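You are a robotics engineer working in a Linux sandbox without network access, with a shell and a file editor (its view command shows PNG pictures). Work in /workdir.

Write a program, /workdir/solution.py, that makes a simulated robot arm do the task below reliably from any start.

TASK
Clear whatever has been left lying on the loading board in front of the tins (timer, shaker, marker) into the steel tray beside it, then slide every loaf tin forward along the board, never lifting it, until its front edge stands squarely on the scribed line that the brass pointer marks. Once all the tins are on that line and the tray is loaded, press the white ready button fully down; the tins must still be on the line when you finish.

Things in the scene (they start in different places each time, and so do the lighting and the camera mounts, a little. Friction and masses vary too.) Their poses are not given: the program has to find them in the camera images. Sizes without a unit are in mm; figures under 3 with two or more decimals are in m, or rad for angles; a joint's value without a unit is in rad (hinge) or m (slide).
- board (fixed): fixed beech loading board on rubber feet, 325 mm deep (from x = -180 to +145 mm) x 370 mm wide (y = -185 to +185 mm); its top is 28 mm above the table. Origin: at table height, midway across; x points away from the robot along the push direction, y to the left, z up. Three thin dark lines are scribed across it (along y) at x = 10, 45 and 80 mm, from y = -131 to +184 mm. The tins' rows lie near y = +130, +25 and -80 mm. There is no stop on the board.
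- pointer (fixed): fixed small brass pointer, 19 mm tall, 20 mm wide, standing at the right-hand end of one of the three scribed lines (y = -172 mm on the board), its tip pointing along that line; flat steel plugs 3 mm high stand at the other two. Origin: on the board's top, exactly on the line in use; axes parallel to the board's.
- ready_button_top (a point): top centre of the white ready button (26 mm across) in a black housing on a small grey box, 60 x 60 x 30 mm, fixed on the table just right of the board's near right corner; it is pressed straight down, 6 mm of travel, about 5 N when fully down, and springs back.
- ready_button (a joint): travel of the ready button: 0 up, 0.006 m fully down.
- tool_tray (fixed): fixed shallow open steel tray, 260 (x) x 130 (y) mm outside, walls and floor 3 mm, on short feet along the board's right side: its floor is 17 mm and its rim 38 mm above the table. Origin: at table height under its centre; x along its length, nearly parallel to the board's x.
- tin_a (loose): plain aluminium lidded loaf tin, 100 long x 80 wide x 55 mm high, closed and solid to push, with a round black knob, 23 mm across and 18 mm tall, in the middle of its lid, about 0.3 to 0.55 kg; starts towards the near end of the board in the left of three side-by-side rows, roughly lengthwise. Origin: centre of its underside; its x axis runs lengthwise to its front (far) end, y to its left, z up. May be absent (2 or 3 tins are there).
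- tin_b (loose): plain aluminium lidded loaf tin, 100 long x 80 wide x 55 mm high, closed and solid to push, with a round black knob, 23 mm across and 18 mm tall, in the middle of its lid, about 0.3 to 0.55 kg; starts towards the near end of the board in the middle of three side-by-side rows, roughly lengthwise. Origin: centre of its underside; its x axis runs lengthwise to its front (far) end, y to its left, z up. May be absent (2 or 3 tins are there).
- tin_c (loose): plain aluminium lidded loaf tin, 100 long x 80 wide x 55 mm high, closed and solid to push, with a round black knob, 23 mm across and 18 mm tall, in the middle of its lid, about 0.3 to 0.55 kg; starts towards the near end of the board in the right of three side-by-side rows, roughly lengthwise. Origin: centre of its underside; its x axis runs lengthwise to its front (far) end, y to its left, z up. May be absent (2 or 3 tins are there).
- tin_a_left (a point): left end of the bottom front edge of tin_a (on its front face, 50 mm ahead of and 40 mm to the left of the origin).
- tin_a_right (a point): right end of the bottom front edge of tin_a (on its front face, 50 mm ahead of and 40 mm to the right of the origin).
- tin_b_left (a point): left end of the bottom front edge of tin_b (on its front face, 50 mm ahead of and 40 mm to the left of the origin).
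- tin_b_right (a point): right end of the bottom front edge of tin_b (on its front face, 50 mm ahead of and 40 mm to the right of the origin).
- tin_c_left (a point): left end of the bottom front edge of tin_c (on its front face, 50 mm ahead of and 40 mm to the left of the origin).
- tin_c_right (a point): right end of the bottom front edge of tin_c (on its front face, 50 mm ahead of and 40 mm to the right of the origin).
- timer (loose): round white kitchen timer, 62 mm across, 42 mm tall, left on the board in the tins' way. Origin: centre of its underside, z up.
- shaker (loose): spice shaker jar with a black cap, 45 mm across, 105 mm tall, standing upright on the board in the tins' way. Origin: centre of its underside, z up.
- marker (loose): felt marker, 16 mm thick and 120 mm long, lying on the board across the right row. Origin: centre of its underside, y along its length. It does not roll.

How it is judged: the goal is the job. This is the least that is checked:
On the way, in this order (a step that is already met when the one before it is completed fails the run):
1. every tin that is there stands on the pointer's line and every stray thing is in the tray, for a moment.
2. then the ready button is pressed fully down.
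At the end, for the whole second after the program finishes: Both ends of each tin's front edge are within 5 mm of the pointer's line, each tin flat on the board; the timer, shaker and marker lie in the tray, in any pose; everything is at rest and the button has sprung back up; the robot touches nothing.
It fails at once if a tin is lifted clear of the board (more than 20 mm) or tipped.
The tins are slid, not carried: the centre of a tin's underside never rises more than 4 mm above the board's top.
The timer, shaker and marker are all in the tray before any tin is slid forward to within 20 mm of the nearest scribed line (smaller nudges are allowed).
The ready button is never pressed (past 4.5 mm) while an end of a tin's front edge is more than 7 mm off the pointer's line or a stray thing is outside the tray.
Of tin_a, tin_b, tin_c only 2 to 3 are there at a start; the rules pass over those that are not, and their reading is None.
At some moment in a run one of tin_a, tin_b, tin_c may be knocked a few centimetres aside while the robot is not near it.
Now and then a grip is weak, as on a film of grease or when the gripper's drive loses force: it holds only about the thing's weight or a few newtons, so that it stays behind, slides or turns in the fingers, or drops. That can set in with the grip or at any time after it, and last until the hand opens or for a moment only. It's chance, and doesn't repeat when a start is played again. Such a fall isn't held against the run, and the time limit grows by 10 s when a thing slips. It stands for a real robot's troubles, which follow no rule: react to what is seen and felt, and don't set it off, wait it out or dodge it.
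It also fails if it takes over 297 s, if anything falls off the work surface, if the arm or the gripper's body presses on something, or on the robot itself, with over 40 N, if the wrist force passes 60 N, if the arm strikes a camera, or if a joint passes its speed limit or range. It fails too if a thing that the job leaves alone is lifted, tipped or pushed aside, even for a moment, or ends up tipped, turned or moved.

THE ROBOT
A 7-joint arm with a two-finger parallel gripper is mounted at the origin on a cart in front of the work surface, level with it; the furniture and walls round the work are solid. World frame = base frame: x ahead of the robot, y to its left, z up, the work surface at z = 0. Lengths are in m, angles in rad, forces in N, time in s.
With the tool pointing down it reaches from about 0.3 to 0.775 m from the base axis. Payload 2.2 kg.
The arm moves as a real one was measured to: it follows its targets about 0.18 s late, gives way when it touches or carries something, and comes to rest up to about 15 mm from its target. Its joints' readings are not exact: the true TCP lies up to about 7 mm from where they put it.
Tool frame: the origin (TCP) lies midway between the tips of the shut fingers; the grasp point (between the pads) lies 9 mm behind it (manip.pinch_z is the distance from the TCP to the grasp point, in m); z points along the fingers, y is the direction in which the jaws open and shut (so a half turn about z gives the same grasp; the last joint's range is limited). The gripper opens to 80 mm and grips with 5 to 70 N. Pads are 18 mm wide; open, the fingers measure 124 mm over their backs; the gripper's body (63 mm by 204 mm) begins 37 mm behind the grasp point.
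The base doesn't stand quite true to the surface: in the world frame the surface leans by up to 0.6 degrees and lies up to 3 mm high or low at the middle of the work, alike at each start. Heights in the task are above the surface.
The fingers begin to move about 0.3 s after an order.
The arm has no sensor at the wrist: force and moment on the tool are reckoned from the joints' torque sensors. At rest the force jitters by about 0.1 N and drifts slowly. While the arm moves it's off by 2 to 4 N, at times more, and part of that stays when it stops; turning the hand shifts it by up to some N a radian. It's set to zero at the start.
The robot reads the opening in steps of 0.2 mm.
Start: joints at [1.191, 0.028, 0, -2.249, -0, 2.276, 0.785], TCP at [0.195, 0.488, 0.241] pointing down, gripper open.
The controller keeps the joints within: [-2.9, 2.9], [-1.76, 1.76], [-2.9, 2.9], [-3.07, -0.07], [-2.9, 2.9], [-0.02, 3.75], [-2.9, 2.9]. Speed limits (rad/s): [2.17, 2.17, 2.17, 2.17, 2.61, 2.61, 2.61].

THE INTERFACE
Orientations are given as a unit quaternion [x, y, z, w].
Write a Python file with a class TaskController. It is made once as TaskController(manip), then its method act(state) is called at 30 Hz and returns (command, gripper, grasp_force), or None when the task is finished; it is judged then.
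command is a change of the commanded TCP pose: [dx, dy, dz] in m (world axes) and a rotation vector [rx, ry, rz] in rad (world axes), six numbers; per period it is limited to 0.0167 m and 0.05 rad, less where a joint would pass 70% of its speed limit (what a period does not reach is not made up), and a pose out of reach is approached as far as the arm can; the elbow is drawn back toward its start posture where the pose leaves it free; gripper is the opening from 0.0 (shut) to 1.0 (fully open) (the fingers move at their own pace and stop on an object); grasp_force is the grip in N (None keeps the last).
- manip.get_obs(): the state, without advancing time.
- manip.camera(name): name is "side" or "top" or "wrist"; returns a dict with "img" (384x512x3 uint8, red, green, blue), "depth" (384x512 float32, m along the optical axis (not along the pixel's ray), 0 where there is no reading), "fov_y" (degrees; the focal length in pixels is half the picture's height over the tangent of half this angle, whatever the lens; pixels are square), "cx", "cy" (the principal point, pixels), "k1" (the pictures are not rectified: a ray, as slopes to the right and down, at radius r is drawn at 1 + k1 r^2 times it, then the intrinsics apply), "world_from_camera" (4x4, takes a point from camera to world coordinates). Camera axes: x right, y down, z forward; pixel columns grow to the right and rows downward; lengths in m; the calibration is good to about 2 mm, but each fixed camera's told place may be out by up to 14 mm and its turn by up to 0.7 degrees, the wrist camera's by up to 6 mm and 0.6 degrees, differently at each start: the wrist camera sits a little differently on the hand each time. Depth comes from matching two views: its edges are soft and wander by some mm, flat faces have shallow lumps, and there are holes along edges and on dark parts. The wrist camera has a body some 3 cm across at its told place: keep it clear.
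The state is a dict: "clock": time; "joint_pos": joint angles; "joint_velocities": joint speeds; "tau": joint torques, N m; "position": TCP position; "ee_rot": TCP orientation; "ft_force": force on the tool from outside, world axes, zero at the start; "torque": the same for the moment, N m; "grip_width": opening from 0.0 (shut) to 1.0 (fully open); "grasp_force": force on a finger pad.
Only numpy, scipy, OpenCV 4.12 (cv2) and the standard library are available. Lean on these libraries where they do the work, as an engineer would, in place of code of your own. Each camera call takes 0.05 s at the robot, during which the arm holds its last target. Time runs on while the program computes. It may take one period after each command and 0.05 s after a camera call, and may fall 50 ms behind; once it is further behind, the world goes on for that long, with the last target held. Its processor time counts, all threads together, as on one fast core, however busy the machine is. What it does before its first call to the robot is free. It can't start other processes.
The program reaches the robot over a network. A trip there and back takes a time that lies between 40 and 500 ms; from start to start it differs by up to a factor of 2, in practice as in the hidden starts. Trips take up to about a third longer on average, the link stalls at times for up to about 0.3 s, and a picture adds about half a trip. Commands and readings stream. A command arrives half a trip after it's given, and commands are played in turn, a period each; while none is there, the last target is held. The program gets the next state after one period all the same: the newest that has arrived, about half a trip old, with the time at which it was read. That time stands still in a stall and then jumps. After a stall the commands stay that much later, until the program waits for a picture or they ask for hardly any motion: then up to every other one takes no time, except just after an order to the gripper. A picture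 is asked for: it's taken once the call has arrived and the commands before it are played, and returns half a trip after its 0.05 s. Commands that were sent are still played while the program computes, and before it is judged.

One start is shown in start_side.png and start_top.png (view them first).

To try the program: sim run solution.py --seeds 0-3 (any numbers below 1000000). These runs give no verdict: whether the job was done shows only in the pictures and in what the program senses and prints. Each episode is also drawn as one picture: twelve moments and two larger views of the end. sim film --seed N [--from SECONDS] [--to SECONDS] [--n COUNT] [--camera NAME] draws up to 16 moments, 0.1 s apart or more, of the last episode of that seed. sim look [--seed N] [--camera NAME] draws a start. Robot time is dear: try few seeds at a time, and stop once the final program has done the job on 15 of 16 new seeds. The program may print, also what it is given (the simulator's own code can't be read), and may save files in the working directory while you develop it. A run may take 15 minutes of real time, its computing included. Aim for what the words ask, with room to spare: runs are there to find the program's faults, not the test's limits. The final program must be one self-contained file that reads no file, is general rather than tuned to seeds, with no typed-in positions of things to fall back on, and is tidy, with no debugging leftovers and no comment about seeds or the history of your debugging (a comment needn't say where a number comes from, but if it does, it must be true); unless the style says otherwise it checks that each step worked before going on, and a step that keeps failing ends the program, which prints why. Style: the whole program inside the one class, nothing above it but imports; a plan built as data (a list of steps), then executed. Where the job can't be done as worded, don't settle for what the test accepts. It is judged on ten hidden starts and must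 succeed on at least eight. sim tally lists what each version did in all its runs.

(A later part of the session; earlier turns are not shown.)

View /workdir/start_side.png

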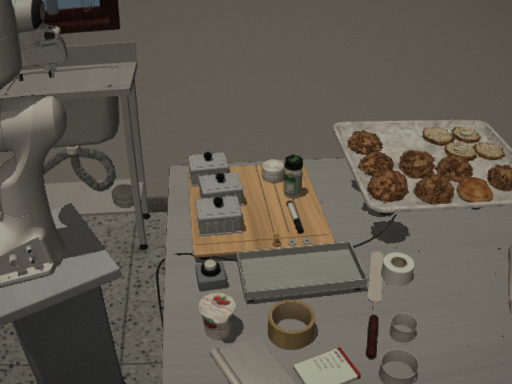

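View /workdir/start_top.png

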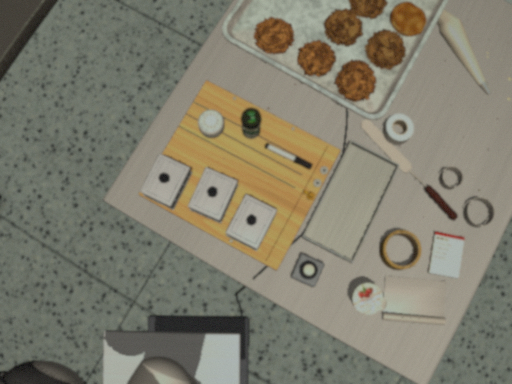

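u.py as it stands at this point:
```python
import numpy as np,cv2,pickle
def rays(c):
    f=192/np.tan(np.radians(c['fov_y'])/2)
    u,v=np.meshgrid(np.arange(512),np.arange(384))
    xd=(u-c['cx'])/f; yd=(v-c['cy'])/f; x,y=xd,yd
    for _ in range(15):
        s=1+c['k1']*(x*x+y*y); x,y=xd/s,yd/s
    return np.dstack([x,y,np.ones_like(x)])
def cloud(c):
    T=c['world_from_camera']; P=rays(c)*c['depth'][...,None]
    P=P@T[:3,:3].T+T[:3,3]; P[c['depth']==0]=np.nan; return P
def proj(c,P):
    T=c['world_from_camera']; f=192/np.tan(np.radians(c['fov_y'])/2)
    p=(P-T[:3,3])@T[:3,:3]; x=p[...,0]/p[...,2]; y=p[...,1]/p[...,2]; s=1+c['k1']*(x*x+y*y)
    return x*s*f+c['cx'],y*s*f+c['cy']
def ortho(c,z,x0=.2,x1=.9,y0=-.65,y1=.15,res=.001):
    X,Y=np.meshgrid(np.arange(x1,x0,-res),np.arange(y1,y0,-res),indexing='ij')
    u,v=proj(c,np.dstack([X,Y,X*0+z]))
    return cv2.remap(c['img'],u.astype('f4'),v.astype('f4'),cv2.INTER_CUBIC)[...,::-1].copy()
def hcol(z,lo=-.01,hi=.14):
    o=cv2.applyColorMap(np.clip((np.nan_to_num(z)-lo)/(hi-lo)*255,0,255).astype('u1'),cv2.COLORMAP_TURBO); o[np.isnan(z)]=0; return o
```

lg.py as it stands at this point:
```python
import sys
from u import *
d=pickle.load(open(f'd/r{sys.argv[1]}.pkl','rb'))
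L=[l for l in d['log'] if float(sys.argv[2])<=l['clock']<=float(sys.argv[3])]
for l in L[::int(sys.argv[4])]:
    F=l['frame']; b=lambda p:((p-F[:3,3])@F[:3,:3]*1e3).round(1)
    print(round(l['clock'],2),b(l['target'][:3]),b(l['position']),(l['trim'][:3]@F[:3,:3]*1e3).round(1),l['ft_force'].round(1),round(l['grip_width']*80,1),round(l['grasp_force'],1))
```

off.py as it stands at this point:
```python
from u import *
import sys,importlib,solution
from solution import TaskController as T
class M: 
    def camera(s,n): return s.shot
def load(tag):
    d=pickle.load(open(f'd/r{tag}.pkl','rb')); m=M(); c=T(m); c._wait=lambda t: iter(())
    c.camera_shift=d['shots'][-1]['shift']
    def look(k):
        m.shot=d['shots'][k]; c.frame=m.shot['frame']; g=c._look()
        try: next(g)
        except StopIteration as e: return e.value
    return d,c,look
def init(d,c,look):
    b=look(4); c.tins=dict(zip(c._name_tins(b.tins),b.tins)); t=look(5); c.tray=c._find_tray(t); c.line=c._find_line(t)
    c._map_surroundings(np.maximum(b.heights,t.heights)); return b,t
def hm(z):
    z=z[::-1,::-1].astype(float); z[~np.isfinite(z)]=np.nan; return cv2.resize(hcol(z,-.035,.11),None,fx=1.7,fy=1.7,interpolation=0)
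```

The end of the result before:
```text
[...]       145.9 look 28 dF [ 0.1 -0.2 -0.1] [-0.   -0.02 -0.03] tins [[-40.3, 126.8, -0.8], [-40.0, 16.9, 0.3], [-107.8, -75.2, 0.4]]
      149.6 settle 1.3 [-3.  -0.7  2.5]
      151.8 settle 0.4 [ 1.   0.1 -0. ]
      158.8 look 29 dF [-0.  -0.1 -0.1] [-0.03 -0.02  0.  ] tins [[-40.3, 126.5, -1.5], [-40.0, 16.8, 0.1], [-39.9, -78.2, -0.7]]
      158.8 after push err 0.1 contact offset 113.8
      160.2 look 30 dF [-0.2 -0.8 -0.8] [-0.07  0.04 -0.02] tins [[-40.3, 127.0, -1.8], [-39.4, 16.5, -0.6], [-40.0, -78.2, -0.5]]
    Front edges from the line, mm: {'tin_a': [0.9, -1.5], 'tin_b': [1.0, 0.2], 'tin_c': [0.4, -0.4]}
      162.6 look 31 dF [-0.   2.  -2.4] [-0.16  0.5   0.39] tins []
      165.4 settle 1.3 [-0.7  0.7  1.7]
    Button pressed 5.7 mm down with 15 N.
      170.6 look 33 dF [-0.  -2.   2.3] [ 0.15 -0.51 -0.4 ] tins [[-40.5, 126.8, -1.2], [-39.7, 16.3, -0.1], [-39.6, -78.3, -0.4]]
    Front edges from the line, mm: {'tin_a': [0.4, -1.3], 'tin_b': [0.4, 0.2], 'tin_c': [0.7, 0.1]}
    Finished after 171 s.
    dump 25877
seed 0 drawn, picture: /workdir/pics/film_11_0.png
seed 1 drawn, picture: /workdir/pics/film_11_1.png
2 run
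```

View /workdir/pics/film_11_1.png

```bash
cd /workdir; cat > edge.py <<'E'
# independent check of the front edge: ortho picture on the board plane with the line and the fitted edge drawn
import sys
from u import *
rows=[]
for a in sys.argv[1:]:
    tag,k=a.split(':'); d=pickle.load(open(f'd/r{tag}.pkl','rb')); c=d['shots'][int(k)]; F=c['reg']; L=d['line']
    c=dict(c); T=c['world_from_camera'].copy(); T[:3,3]+=T[:3,:3]@c['shift']; c['world_from_camera']=T
    res=.0002
    X,Y=np.meshgrid(np.arange(L+.018,L-.018,-res),np.arange(.19,-.14,-res),indexing='ij')
    u,v=proj(c,np.dstack([X,Y,X*0])@F[:3,:3].T+F[:3,3])
    im=cv2.remap(c['img'],u.astype('f4'),v.astype('f4'),cv2.INTER_CUBIC)[...,::-1]
    im=np.clip(im*1.5,0,255).astype('u1').copy()
    px=lambda x,y:(int((.19-y)/res),int((L+.018-x)/res))
    for y in np.arange(-.14,.19,.02):
        for dx,col in((0,(0,0,255)),(.005,(255,0,0)),(-.005,(255,0,0))): cv2.line(im,px(L+dx,y),px(L+dx,y+.002),col,1)
    for t in c['tins']:
        for s in(-1,1): cv2.circle(im,px(t[0]+.05*np.cos(t[2])-s*.04*np.sin(t[2]),t[1]+.05*np.sin(t[2])+s*.04*np.cos(t[2])),3,(0,255,0),-1)
    cv2.putText(im,a,(5,15),0,.5,(255,255,255)); rows.append(im)
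cv2.imwrite('m.png',np.vstack(rows))
E
python3 edge.py 26900:22 26900:23 26900:24 26900:28 25877:24 25877:33;  python3 lg.py 26900 90.5 98.5 5; echo; python3 lg.py 25877 98.8 104 5;echo; python3 lg.py 25877 138 143 4;  python3 lg.py 26900 136.5 141 4
```

View /workdir/m.png

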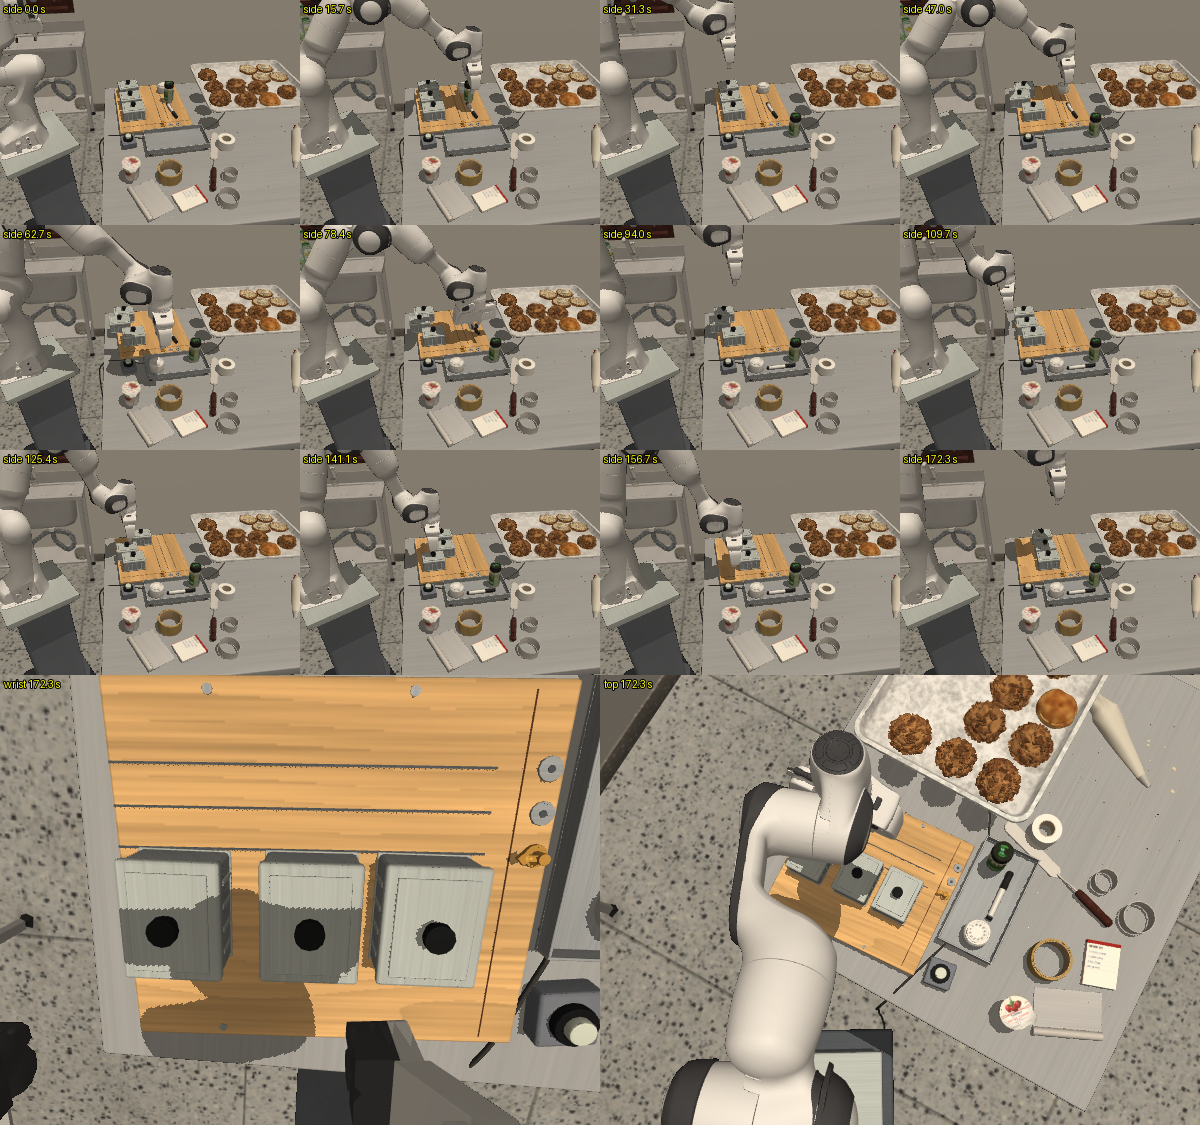

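```text
90.5 [-174.9  108.4   59. ] [-176.3  106.6   57.1] [ 0.9  0.3 -1.1] [ 5.5 -9.  -1.8] 50.0 0.0
90.67 [-174.9  108.4   59. ] [-176.3  106.6   57.1] [ 1.3  0.8 -0.6] [ 5.1 -8.9 -2.1] 50.0 0.0
90.84 [-174.9  108.4   59. ] [-176.3  106.5   57.1] [ 1.6  1.1 -0.2] [ 4.8 -8.8 -2. ] 50.0 0.0
91.01 [-174.9  108.4   59. ] [-176.2  106.5   57.1] [ 1.6  1.1 -0.2] [ 4.5 -8.9 -2. ] 50.0 0.0
91.04 [-174.9  108.4   59. ] [-176.3  106.5   57.1] [ 1.6  1.1 -0.2] [ 4.6 -8.8 -2. ] 50.0 0.0
91.34 [-174.9  108.4   59. ] [-176.4  106.7   57.1] [ 1.6  1.1 -0.2] [ 4.2 -9.3 -2. ] 50.0 0.0
91.49 [-174.9  108.4   59. ] [-176.4  106.8   57.1] [ 1.6  1.1 -0.2] [ 4.1 -9.4 -1.3] 50.0 0.0
91.67 [-174.9  108.4   59. ] [-176.4  106.8   57.1] [ 1.6  1.1 -0.2] [ 4.3 -9.4 -1.2] 38.3 0.0
91.84 [-174.9  108.4   59. ] [-176.4  107.2   57.2] [ 1.6  1.1 -0.2] [  3.4 -11.2  -1. ] 22.3 30.0
92.01 [-174.8  108.4   59. ] [-176.4  107.2   57.2] [ 1.6  1.2 -4.2] [  4.1 -10.4  -2.7] 22.1 30.0
92.13 [-173.5  109.7   58.9] [-176.4  107.2   57.2] [ 1.9  1.4 -4.2] [  4.3 -10.4  -2.6] 22.1 30.0
92.13 [-170.4  112.7   58.6] [-176.4  107.2   57.2] [ 1.9  1.4 -4.2] [  4.3 -10.4  -2.6] 22.1 30.0
92.41 [-166.2  116.8   58.3] [-176.4  107.2   57.2] [ 2.1  1.6 -4.2] [  3.9 -10.1  -2.1] 22.1 30.0
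92.65 [-161.7  121.2   57.9] [-176.4  107.2   57.2] [ 2.2  1.7 -4.2] [  3.8 -10.3  -1.9] 22.1 30.0
92.83 [-157.7  125.2   57.5] [-176.   107.5   57.2] [ 2.6  1.9 -4.2] [  3.4 -10.4  -1.7] 22.1 30.0
92.97 [-155.   127.8   57.3] [-173.4  109.5   57.2] [ 2.6  2.  -4.2] [  3.1 -11.3   0.2] 22.1 30.0
93.17 [-154.   128.8   57.2] [-167.6  113.9   57.1] [ 2.5  2.1 -4.2] [  4.2 -10.3  -1.7] 22.1 30.0
93.34 [-152.2  128.8   57.2] [-162.1  118.2   57.1] [ 2.2  2.4 -4.2] [ 2.7 -9.8 -0.3] 22.1 30.1
93.5 [-147.2  128.8   57.2] [-158.4  121.5   57. ] [ 1.9  2.8 -4.2] [ 2.3 -9.7  0.9] 22.1 30.1
93.66 [-140.8  128.8   57.2] [-156.1  123.6   57. ] [ 1.5  3.3 -4.2] [  1.5 -11.7   0.8] 22.1 30.1
93.83 [-135.1  128.8   57.2] [-155.   124.4   57. ] [ 1.1  3.7 -4.2] [  3.8 -10.6   1. ] 22.1 30.1
93.99 [-131.9  128.8   57.2] [-152.9  125.2   56.9] [ 0.6  4.2 -4.2] [  3.6 -11.2   0.8] 22.1 30.0
94.16 [-131.6  128.8   57.2] [-148.5  126.1   56.8] [ 0.6  4.5 -4.2] [  3.8 -10.5   0.2] 22.1 30.0
94.34 [-131.6  128.8   57.2] [-142.3  127.1   56.7] [ 0.6  4.5 -4.2] [ 4.1 -9.2  0.2] 22.1 30.0
94.5 [-131.6  128.8   57.2] [-138.   128.    56.6] [ 0.6  4.5 -4.2] [ 1.8 -9.5 -0. ] 22.1 30.0
94.67 [-131.6  128.8   57.2] [-135.9  128.8   56.6] [ 1.9  4.6 -4.2] [  2.8 -10.1  -0.4] 22.1 30.0
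94.83 [-131.6  128.8   57.2] [-135.5  129.1   56.6] [ 2.9  4.5 -4.2] [ 2.7 -9.2 -0.8] 22.1 30.0
95.01 [-131.6  128.8   57.2] [-135.1  129.4   56.6] [ 3.8  4.4 -4.2] [ 3.  -9.4 -0.1] 22.1 30.0
95.17 [-131.6  128.8   57.2] [-134.5  129.7   56.6] [ 4.6  4.2 -4.2] [ 2.7 -9.9 -1. ] 22.1 30.0
95.29 [-131.6  128.8   57.2] [-134.   130.    56.6] [ 5.2  4.  -4.2] [  1.8 -10.5  -0.8] 22.1 30.0
95.49 [-131.6  128.8   57.2] [-133.3  130.4   56.6] [ 5.7  3.6 -4.2] [  2.1 -10.1  -0.5] 22.1 30.0
95.66 [-131.6  128.8   57.2] [-132.8  130.6   56.6] [ 6.   3.2 -4.3] [  2.4 -10.1  -1. ] 22.1 30.0
95.84 [-131.6  128.8   57.2] [-132.5  130.8   56.5] [ 6.3  2.7 -4.3] [  3.1 -10.1  -1.3] 22.1 30.0
95.98 [-131.6  128.8   57.2] [-132.3  130.8   56.5] [ 6.5  2.2 -4.3] [ 2.8 -9.6 -0.6] 22.1 30.0
96.17 [-131.6  128.8   57.2] [-132.1  130.8   56.5] [ 6.6  1.7 -4.3] [ 2.4 -9.8 -1.1] 22.1 30.0
96.33 [-131.6  128.8   57.2] [-132.   130.8   56.5] [ 6.8  1.2 -4.3] [ 2.9 -9.9 -1.3] 22.1 30.0
96.51 [-131.6  128.8   57.2] [-131.8  130.7   56.5] [ 6.8  0.7 -4.3] [ 2.4 -9.4 -1.5] 22.1 30.0
96.67 [-131.6  128.8   57.2] [-131.6  130.6   56.5] [ 6.9  0.3 -4.3] [ 2.1 -9.2 -1.4] 22.1 30.0
96.81 [-131.6  128.8   57.2] [-131.5  130.4   56.5] [ 6.9 -0.1 -4.3] [ 3.1 -9.  -1.5] 22.1 30.0
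97.0 [-131.6  128.8   57.2] [-131.1  129.9   56.5] [ 6.8 -0.5 -4.3] [ 3.9 -9.  -1.3] 22.1 30.0
97.17 [-131.6  128.8   57.2] [-130.8  129.5   56.5] [ 6.6 -0.7 -4.3] [  6.  -10.4  -0.2] 22.1 30.0
97.34 [-131.6  128.8   57.2] [-130.6  129.1   56.5] [ 6.6 -0.7 -4.3] [  4.7 -10.6  -0.5] 22.1 30.0
97.51 [-131.6  128.8   57.2] [-130.4  128.9   56.5] [ 6.6 -0.7 -4.3] [ 5.1 -8.7  0.8] 22.1 30.0
97.66 [-131.6  128.8   57.2] [-130.4  128.8   56.5] [ 6.6 -0.7 -4.3] [ 5.4 -8.9  0.7] 22.1 30.0
97.83 [-131.6  128.8   57.2] [-130.3  128.4   56.2] [ 6.6 -0.7 -4.3] [ 5.9 -9.2 -0.2] 28.4 0.0
97.96 [-131.6  128.8   57.2] [-129.9  127.3   55.6] [ 6.6 -0.7 -4.3] [ 6.3 -9.2 -0.6] 41.0 0.0
98.17 [-131.6  128.8   57.2] [-129.7  126.8   55.3] [ 6.6 -0.7 -4.3] [ 6.3 -9.5 -1.5] 54.6 0.0
98.33 [-131.6  128.8   57.6] [-129.7  126.8   55.3] [ 6.5 -0.6 -4.2] [ 6.2 -9.5 -1.1] 55.0 0.0

98.81 [-162.2   49.4   59. ] [-162.3   49.2   61. ] [-1.6 -0.4 -2.5] [-7.3  1.   0.8] 50.0 0.0
98.97 [-162.2   49.4   59. ] [-162.4   49.2   60.2] [-1.6 -0.4 -2.5] [-7.7  0.8  0.6] 50.0 0.0
99.14 [-162.2   49.4   59. ] [-162.4   49.1   59.7] [-1.6 -0.4 -2.5] [-6.7  1.4  1.1] 50.0 0.0
99.3 [-162.2   49.4   59. ] [-162.4   49.1   59.5] [-1.6 -0.4 -2.5] [-6.8  1.7  0.9] 47.8 0.0
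99.47 [-162.2   49.4   59. ] [-162.4   49.1   59.5] [-1.6 -0.4 -2.5] [-6.9  1.3  0.9] 32.0 0.0
99.62 [-162.2   49.4   59. ] [-162.4   49.5   59.5] [-1.6 -0.4 -2.5] [-7.4  1.1  0.7] 22.1 30.0
99.8 [-161.9   49.    59. ] [-162.4   49.5   59.5] [-1.6 -0.4 -6.6] [-7.4  1.1  0.7] 22.1 30.0
99.97 [-160.2   46.4   59.1] [-162.4   49.5   59.5] [-1.5 -0.4 -6.7] [-8.7  1.3  3.3] 22.1 30.0
100.14 [-157.4   42.    59.2] [-162.1   49.4   59.5] [-1.5 -0.4 -6.8] [-8.2  2.3  2.8] 22.1 30.0
100.31 [-153.9   36.7   59.3] [-161.2   48.4   59.5] [-1.6 -0.4 -7. ] [-8.1  4.8  2.7] 22.1 30.0
100.47 [-150.5   31.5   59.4] [-159.8   45.6   59.5] [-1.6 -0.5 -7.1] [-7.7  5.6  2.8] 22.1 30.0
100.62 [-147.9   27.4   59.5] [-158.5   42.2   59.4] [-1.5 -0.4 -7.1] [-7.9  4.8  3.7] 22.1 30.0
100.81 [-146.5   25.3   59.5] [-156.7   37.    59.4] [-1.2 -0.1 -7.2] [-7.7  5.1  4.8] 22.1 30.0
100.97 [-145.5   25.1   59.5] [-154.9   32.3   59.3] [-0.6  0.3 -7.2] [-7.2  5.6  5.5] 22.1 30.0
101.14 [-140.8   25.1   59.5] [-153.5   30.    59.3] [ 0.1  0.7 -7.2] [-9.1  4.5  6. ] 22.1 30.0
101.3 [-134.6   25.1   59.5] [-152.2   29.4   59.3] [ 0.8  1.1 -7.2] [-9.   3.4  2.7] 22.1 30.0
101.47 [-130.7   25.1   59.5] [-147.4   28.9   59.3] [ 0.9  1.2 -7.2] [-8.8  2.4  2.4] 22.1 30.0
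101.62 [-130.3   25.1   59.5] [-141.7   28.6   59.2] [ 0.7  1.  -7.2] [-7.7  5.2  1.7] 22.1 30.0
101.81 [-130.3   25.1   59.5] [-136.7   28.3   59.1] [ 0.7  1.  -7.2] [-10.7   3.5   3.7] 22.1 30.0
101.97 [-130.3   25.1   59.5] [-135.5   28.3   59.1] [ 0.7  1.  -7.2] [-10.8   4.4   3.5] 22.1 30.0
102.14 [-130.3   25.1   59.5] [-135.4   28.3   59.1] [ 2.   0.2 -7.2] [-10.6   4.7   3.3] 22.1 30.0
102.31 [-130.3   25.1   59.5] [-135.4   28.3   59.1] [ 3.3 -0.6 -7.2] [-10.3   5.    3.5] 22.1 30.0
102.47 [-130.3   25.1   59.5] [-134.6   28.1   59.1] [ 4.4 -1.4 -7.3] [-9.   4.6  3.7] 22.1 30.0
102.64 [-130.3   25.1   59.5] [-133.    27.4   59. ] [ 5.3 -2.  -7.3] [-9.5  2.8  2.9] 22.1 30.0
102.8 [-130.3   25.1   59.5] [-131.7   26.8   59. ] [ 5.8 -2.5 -7.3] [-9.1  4.6  2.3] 22.1 30.0
102.97 [-130.3   25.1   59.5] [-130.5   26.1   59. ] [ 6.  -2.8 -7.3] [-8.2  5.9  3.3] 22.1 30.0
103.14 [-130.3   25.1   59.5] [-129.9   25.8   59. ] [ 6.  -2.8 -7.3] [-8.1  6.4  3.9] 22.1 30.0
103.29 [-130.3   25.1   59.5] [-129.7   25.6   59. ] [ 6.  -2.8 -7.3] [-7.9  6.   4.3] 22.1 30.0
103.47 [-130.3   25.1   59.5] [-129.7   25.5   58.8] [ 6.  -2.8 -7.3] [-6.7  4.5  0.7] 24.2 0.0
103.62 [-130.3   25.1   59.5] [-130.    24.    56.2] [ 6.  -2.8 -7.3] [-7.3  2.4 -0.9] 38.6 0.0
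103.79 [-130.3   25.1   59.5] [-129.1   23.7   55.6] [ 6.  -2.8 -7.3] [-7.8  2.4  0.5] 53.3 0.0
103.97 [-130.3   25.1   59.5] [-129.    23.6   55.4] [ 6.  -2.8 -7.3] [-7.9  2.8  0.3] 55.0 0.3

138.03 [-203.4   12.7   39. ] [-204.2   14.2   39.2] [ 5.2  4.4 -2.4] [-7.7  2.   1.9] 50.0 0.0
138.15 [-200.9   12.9   39. ] [-204.2   14.3   39.3] [ 5.2  4.1 -2.5] [-7.3  1.8  2. ] 50.0 0.0
138.29 [-197.    13.2   39. ] [-203.8   14.4   39.4] [ 5.2  3.7 -2.5] [-6.2  2.   2.5] 50.0 0.0
138.42 [-191.9   13.6   39. ] [-202.3   14.9   39.8] [ 5.2  3.3 -2.7] [-6.2  2.5  0.3] 50.0 0.0
138.56 [-185.7   14.1   39. ] [-198.9   15.5   40.1] [ 5.2  2.9 -2.9] [-7.1  2.9  0.6] 50.0 0.0
138.68 [-178.6   14.6   39. ] [-194.6   15.8   40.2] [ 5.2  2.4 -3.1] [-8.4  2.  -1.8] 50.0 0.0
138.82 [-170.9   15.2   39. ] [-188.8   16.4   40. ] [ 5.3  1.9 -3.3] [-10.7   2.1   0.7] 50.0 0.7
138.95 [-162.7   15.9   39. ] [-183.4   16.8   39.9] [ 5.3  1.4 -3.5] [-8.6  3.9  2.6] 50.0 0.5
138.97 [-154.4   16.5   39. ] [-182.6   16.8   39.9] [ 5.3  1.2 -3.6] [-8.2  3.4  1.8] 50.0 0.5
139.22 [-146.2   17.2   39. ] [-169.    17.3   39.7] [ 5.3  0.9 -3.7] [-8.8  2.5  1.9] 50.0 0.6
139.35 [-138.3   17.8   39. ] [-164.7   17.5   39.6] [ 5.4  0.6 -3.8] [-7.8  3.8  1. ] 50.0 0.6
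139.49 [-131.    18.3   39. ] [-158.6   17.9   39.6] [ 5.4  0.2 -3.9] [-8.4  2.2  2.3] 50.0 0.5
139.62 [-124.6   18.8   39. ] [-151.5   18.3   39.5] [ 5.4 -0.1 -4. ] [-8.   3.2  0.6] 50.0 0.5
139.75 [-119.2   19.3   39. ] [-143.4   18.6   39.4] [ 5.3 -0.4 -4.1] [-7.   5.7  1. ] 50.0 0.5
139.89 [-115.    19.6   39. ] [-135.2   18.8   39.3] [ 5.4 -0.6 -4.2] [-7.9  4.3  0.8] 50.0 0.5
140.01 [-112.1   19.8   39. ] [-129.1   19.    39.2] [ 5.4 -0.7 -4.2] [-8.7  2.7  1.3] 50.0 0.5
140.15 [-110.6   19.9   39. ] [-122.7   19.2   39.1] [ 5.4 -0.8 -4.2] [-7.9  3.9 -0.7] 50.0 0.5
140.29 [-110.4   20.    39. ] [-117.6   19.4   39. ] [ 5.4 -0.8 -4.3] [-7.4  4.1 -0. ] 50.0 0.6
140.43 [-110.4   20.    39. ] [-114.1   19.5   39. ] [ 5.4 -0.8 -4.3] [-8.2  1.9  1.2] 50.0 0.6
140.56 [-110.4   20.    39. ] [-111.9   19.6   38.9] [ 5.4 -0.8 -4.3] [-7.9  2.9 -0.6] 50.0 0.6
140.68 [-110.4   20.    39. ] [-111.1   19.6   38.9] [ 5.4 -0.8 -4.3] [-6.8  3.2  0. ] 50.0 0.6
140.82 [-109.4   20.    39. ] [-111.    19.6   38.9] [ 5.4 -0.8 -4.3] [-7.1  3.6 -0. ] 50.0 0.6
140.95 [-105.4   20.    39. ] [-111.    19.6   38.9] [ 5.4 -0.8 -4.3] [-7.   3.5  0.1] 50.0 0.6
141.09 [-105.1   20.    39. ] [-110.6   19.6   38.9] [ 5.4 -0.8 -4.3] [-7.8  4.2  0.3] 50.0 0.6
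141.22 [-105.1   20.    39. ] [-108.4   19.6   38.9] [ 5.4 -0.8 -4.3] [-7.2  4.7  1.1] 50.0 0.6
141.34 [-105.1   20.    39. ] [-106.6   19.6   38.9] [ 5.4 -0.8 -4.3] [-7.7  4.8  2. ] 50.0 0.6
141.47 [-105.1   20.    39. ] [-105.7   19.6   38.8] [ 5.4 -0.8 -4.3] [-8.4  4.3  2.7] 50.0 0.6
141.62 [-104.3   20.    39. ] [-105.7   19.6   38.8] [ 5.4 -0.8 -4.3] [-8.6  4.3  2.3] 50.0 0.6
141.76 [-102.9   20.    39. ] [-105.7   19.6   38.8] [ 5.4 -0.8 -4.3] [-8.5  4.2  2.3] 50.0 0.6
141.88 [-102.9   20.    39. ] [-105.5   19.6   38.9] [ 5.4 -0.8 -4.3] [-8.6  4.3  2.2] 50.0 0.6
142.03 [-102.9   20.    39. ] [-104.4   19.5   38.8] [ 5.4 -0.8 -4.3] [-8.1  4.3  1.6] 50.0 0.6
142.16 [-102.9   20.    39. ] [-103.7   19.5   38.8] [ 5.4 -0.8 -4.3] [-7.8  3.5  1.5] 50.0 0.6
142.29 [-102.9   20.    39. ] [-103.5   19.5   38.8] [ 5.4 -0.8 -4.3] [-8.3  3.8  2. ] 50.0 0.6
142.43 [-105.5   20.    39. ] [-103.5   19.5   38.8] [ 5.4 -0.8 -4.3] [-8.2  3.9  1.9] 50.0 0.6
142.56 [-112.3   20.    39. ] [-103.5   19.5   38.8] [ 5.4 -0.8 -4.3] [-8.1  3.8  1.9] 50.0 0.6
142.69 [-120.4   20.    39. ] [-103.5   19.6   38.8] [ 5.4 -0.8 -4.3] [-7.6  3.2  1.2] 50.0 0.3
142.82 [-126.4   20.    39. ] [-104.1   20.    38.1] [ 5.4 -0.8 -4.3] [-7.   2.1  0.2] 50.0 0.0
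142.96 [-127.9   20.    39.3] [-107.6   20.7   36.2] [ 5.4 -0.8 -4.1] [-7.   3.2 -0.5] 50.0 0.0
136.52 [-161.8 -248.2   31.9] [-164.4 -246.6   34.7] [ 5.2 -2.8 -2.5] [  3.2 -10.6  -1. ] 0.5 0.0
136.66 [-161.8 -248.2   31.9] [-163.8 -246.9   34.6] [ 5.6 -3.1 -3.1] [ 3.4 -9.6  0.4] 0.5 0.0
136.8 [-161.8 -248.2   31.9] [-163.2 -247.2   34.2] [ 6.  -3.3 -3.6] [  2.3 -10.4   0.9] 0.5 0.0
136.93 [-161.8 -248.2   31.9] [-162.6 -247.4   33.7] [ 6.2 -3.5 -4. ] [  2.6 -11.    0.1] 0.5 0.0
137.43 [-161.8 -248.2   30.8] [-161.2 -248.    31.7] [ 6.2 -3.5 -4. ] [  5.  -11.7   0.2] 0.5 0.0
137.58 [-161.8 -248.2   27.7] [-161.1 -248.    31.6] [ 6.2 -3.5 -4. ] [  5.1 -11.6   0.3] 0.5 0.0
137.69 [-161.8 -248.2   23.1] [-161.1 -247.9   31.5] [ 6.2 -3.5 -4. ] [  5.1 -11.9   0.3] 0.5 0.0
137.85 [-161.8 -248.2   18. ] [-161.2 -247.9   30.1] [ 6.2 -3.5 -4. ] [  5.  -10.9   0.9] 0.5 0.0
137.98 [-161.8 -248.2   13.2] [-161.4 -247.9   27.4] [ 6.2 -3.5 -4. ] [  4.7 -10.1   1.1] 0.5 0.0
138.11 [-161.8 -248.2    9.6] [-161.6 -247.9   23.6] [ 6.2 -3.5 -4. ] [ 5.6 -9.2  2. ] 0.5 0.9
138.22 [-161.8 -248.2    8. ] [-161.6 -247.8   20.3] [ 6.2 -3.5 -4. ] [ 4.7 -9.5  1.9] 0.5 1.8
138.36 [-161.8 -248.2    7.9] [-161.4 -247.8   17.9] [ 6.2 -3.5 -4. ] [ 1.3 -5.7 15.2] 0.5 8.2
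138.48 [-161.8 -248.2    7.9] [-161.4 -247.8   17.9] [ 6.2 -3.5 -4. ] [ 0.2 -4.6 14.9] 0.5 7.5
138.62 [-161.8 -248.2    7.9] [-161.4 -247.8   17.9] [ 6.2 -3.5 -4. ] [ 0.4 -4.8 14.9] 0.5 7.6
138.77 [-161.8 -248.2    7.9] [-161.4 -247.8   17.9] [ 6.2 -3.5 -4. ] [ 0.4 -4.6 15.5] 0.5 7.7
138.92 [-161.8 -248.2    9.9] [-161.4 -247.8   17.9] [ 6.1 -3.5 -3.9] [ 0.3 -4.6 15.4] 0.5 7.8
139.03 [-161.8 -248.2   18.4] [-161.4 -247.8   17.9] [ 6.  -3.6 -3.9] [ 0.2 -4.7 15.9] 0.5 7.8
139.16 [-161.8 -248.2   32.7] [-161.4 -247.8   17.9] [ 5.9 -3.7 -3.8] [-0.2 -5.1 15.9] 0.5 7.9
139.3 [-161.8 -248.2   51.1] [-161.4 -247.8   17.9] [ 5.8 -3.7 -3.7] [-0.3 -5.  14.2] 0.5 7.1
139.33 [-161.8 -248.2   71.5] [-161.4 -247.9   18. ] [ 5.8 -3.7 -3.7] [-0.2 -4.8 12.8] 0.5 6.5
139.56 [-161.8 -248.2   91.7] [-161.3 -247.8   20.4] [ 5.7 -3.8 -3.8] [ 2.  -9.7  1.2] 0.5 1.7
139.7 [-161.8 -248.2  109.3] [-158.6 -247.9   29.1] [ 5.4 -3.9 -3.9] [  5.2 -10.9  -2.1] 0.5 0.0
139.84 [-161.8 -248.2  122.2] [-155.3 -247.8   42.6] [ 4.3 -3.9 -3.8] [  3.6 -10.5  -0.9] 0.5 0.0
139.96 [-161.8 -248.2  129.1] [-153.2 -247.6   58.8] [ 2.7 -4.  -3.5] [  3.9 -10.4  -2.7] 0.5 0.0
140.12 [-161.3 -247.4  130.4] [-151.9 -247.6   83.8] [ 1.8 -4.1 -3.6] [  7.3 -10.6  -1.8] 0.5 0.0
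140.21 [-157.  -241.4  133.2] [-152.  -247.8   97.1] [ 1.7 -4.  -3.6] [  4.3 -10.1  -0. ] 0.5 0.0
140.36 [-148.5 -229.8  138.8] [-152.9 -248.3  113.8] [ 1.6 -3.8 -3.4] [  4.4 -10.3  -0.7] 0.5 0.0
140.52 [-136.3 -212.8  146.9] [-153.9 -248.9  122.6] [ 1.5 -3.6 -3.2] [  4.7 -11.2  -2.4] 0.5 0.0
140.63 [-120.8 -191.3  157.2] [-154.2 -248.5  124.1] [ 1.4 -3.3 -2.9] [ 4.4 -9.7 -3. ] 0.5 0.0
140.78 [-102.6 -166.1  169.2] [-152.7 -243.6  125.2] [ 1.3 -2.9 -2.6] [  3.1 -10.5  -2.4] 6.5 0.0
140.88 [ -82.5 -138.3  182.5] [-148.  -235.6  128.6] [ 1.1 -2.5 -2.3] [  3.1 -10.1  -1.1] 16.0 0.0
```

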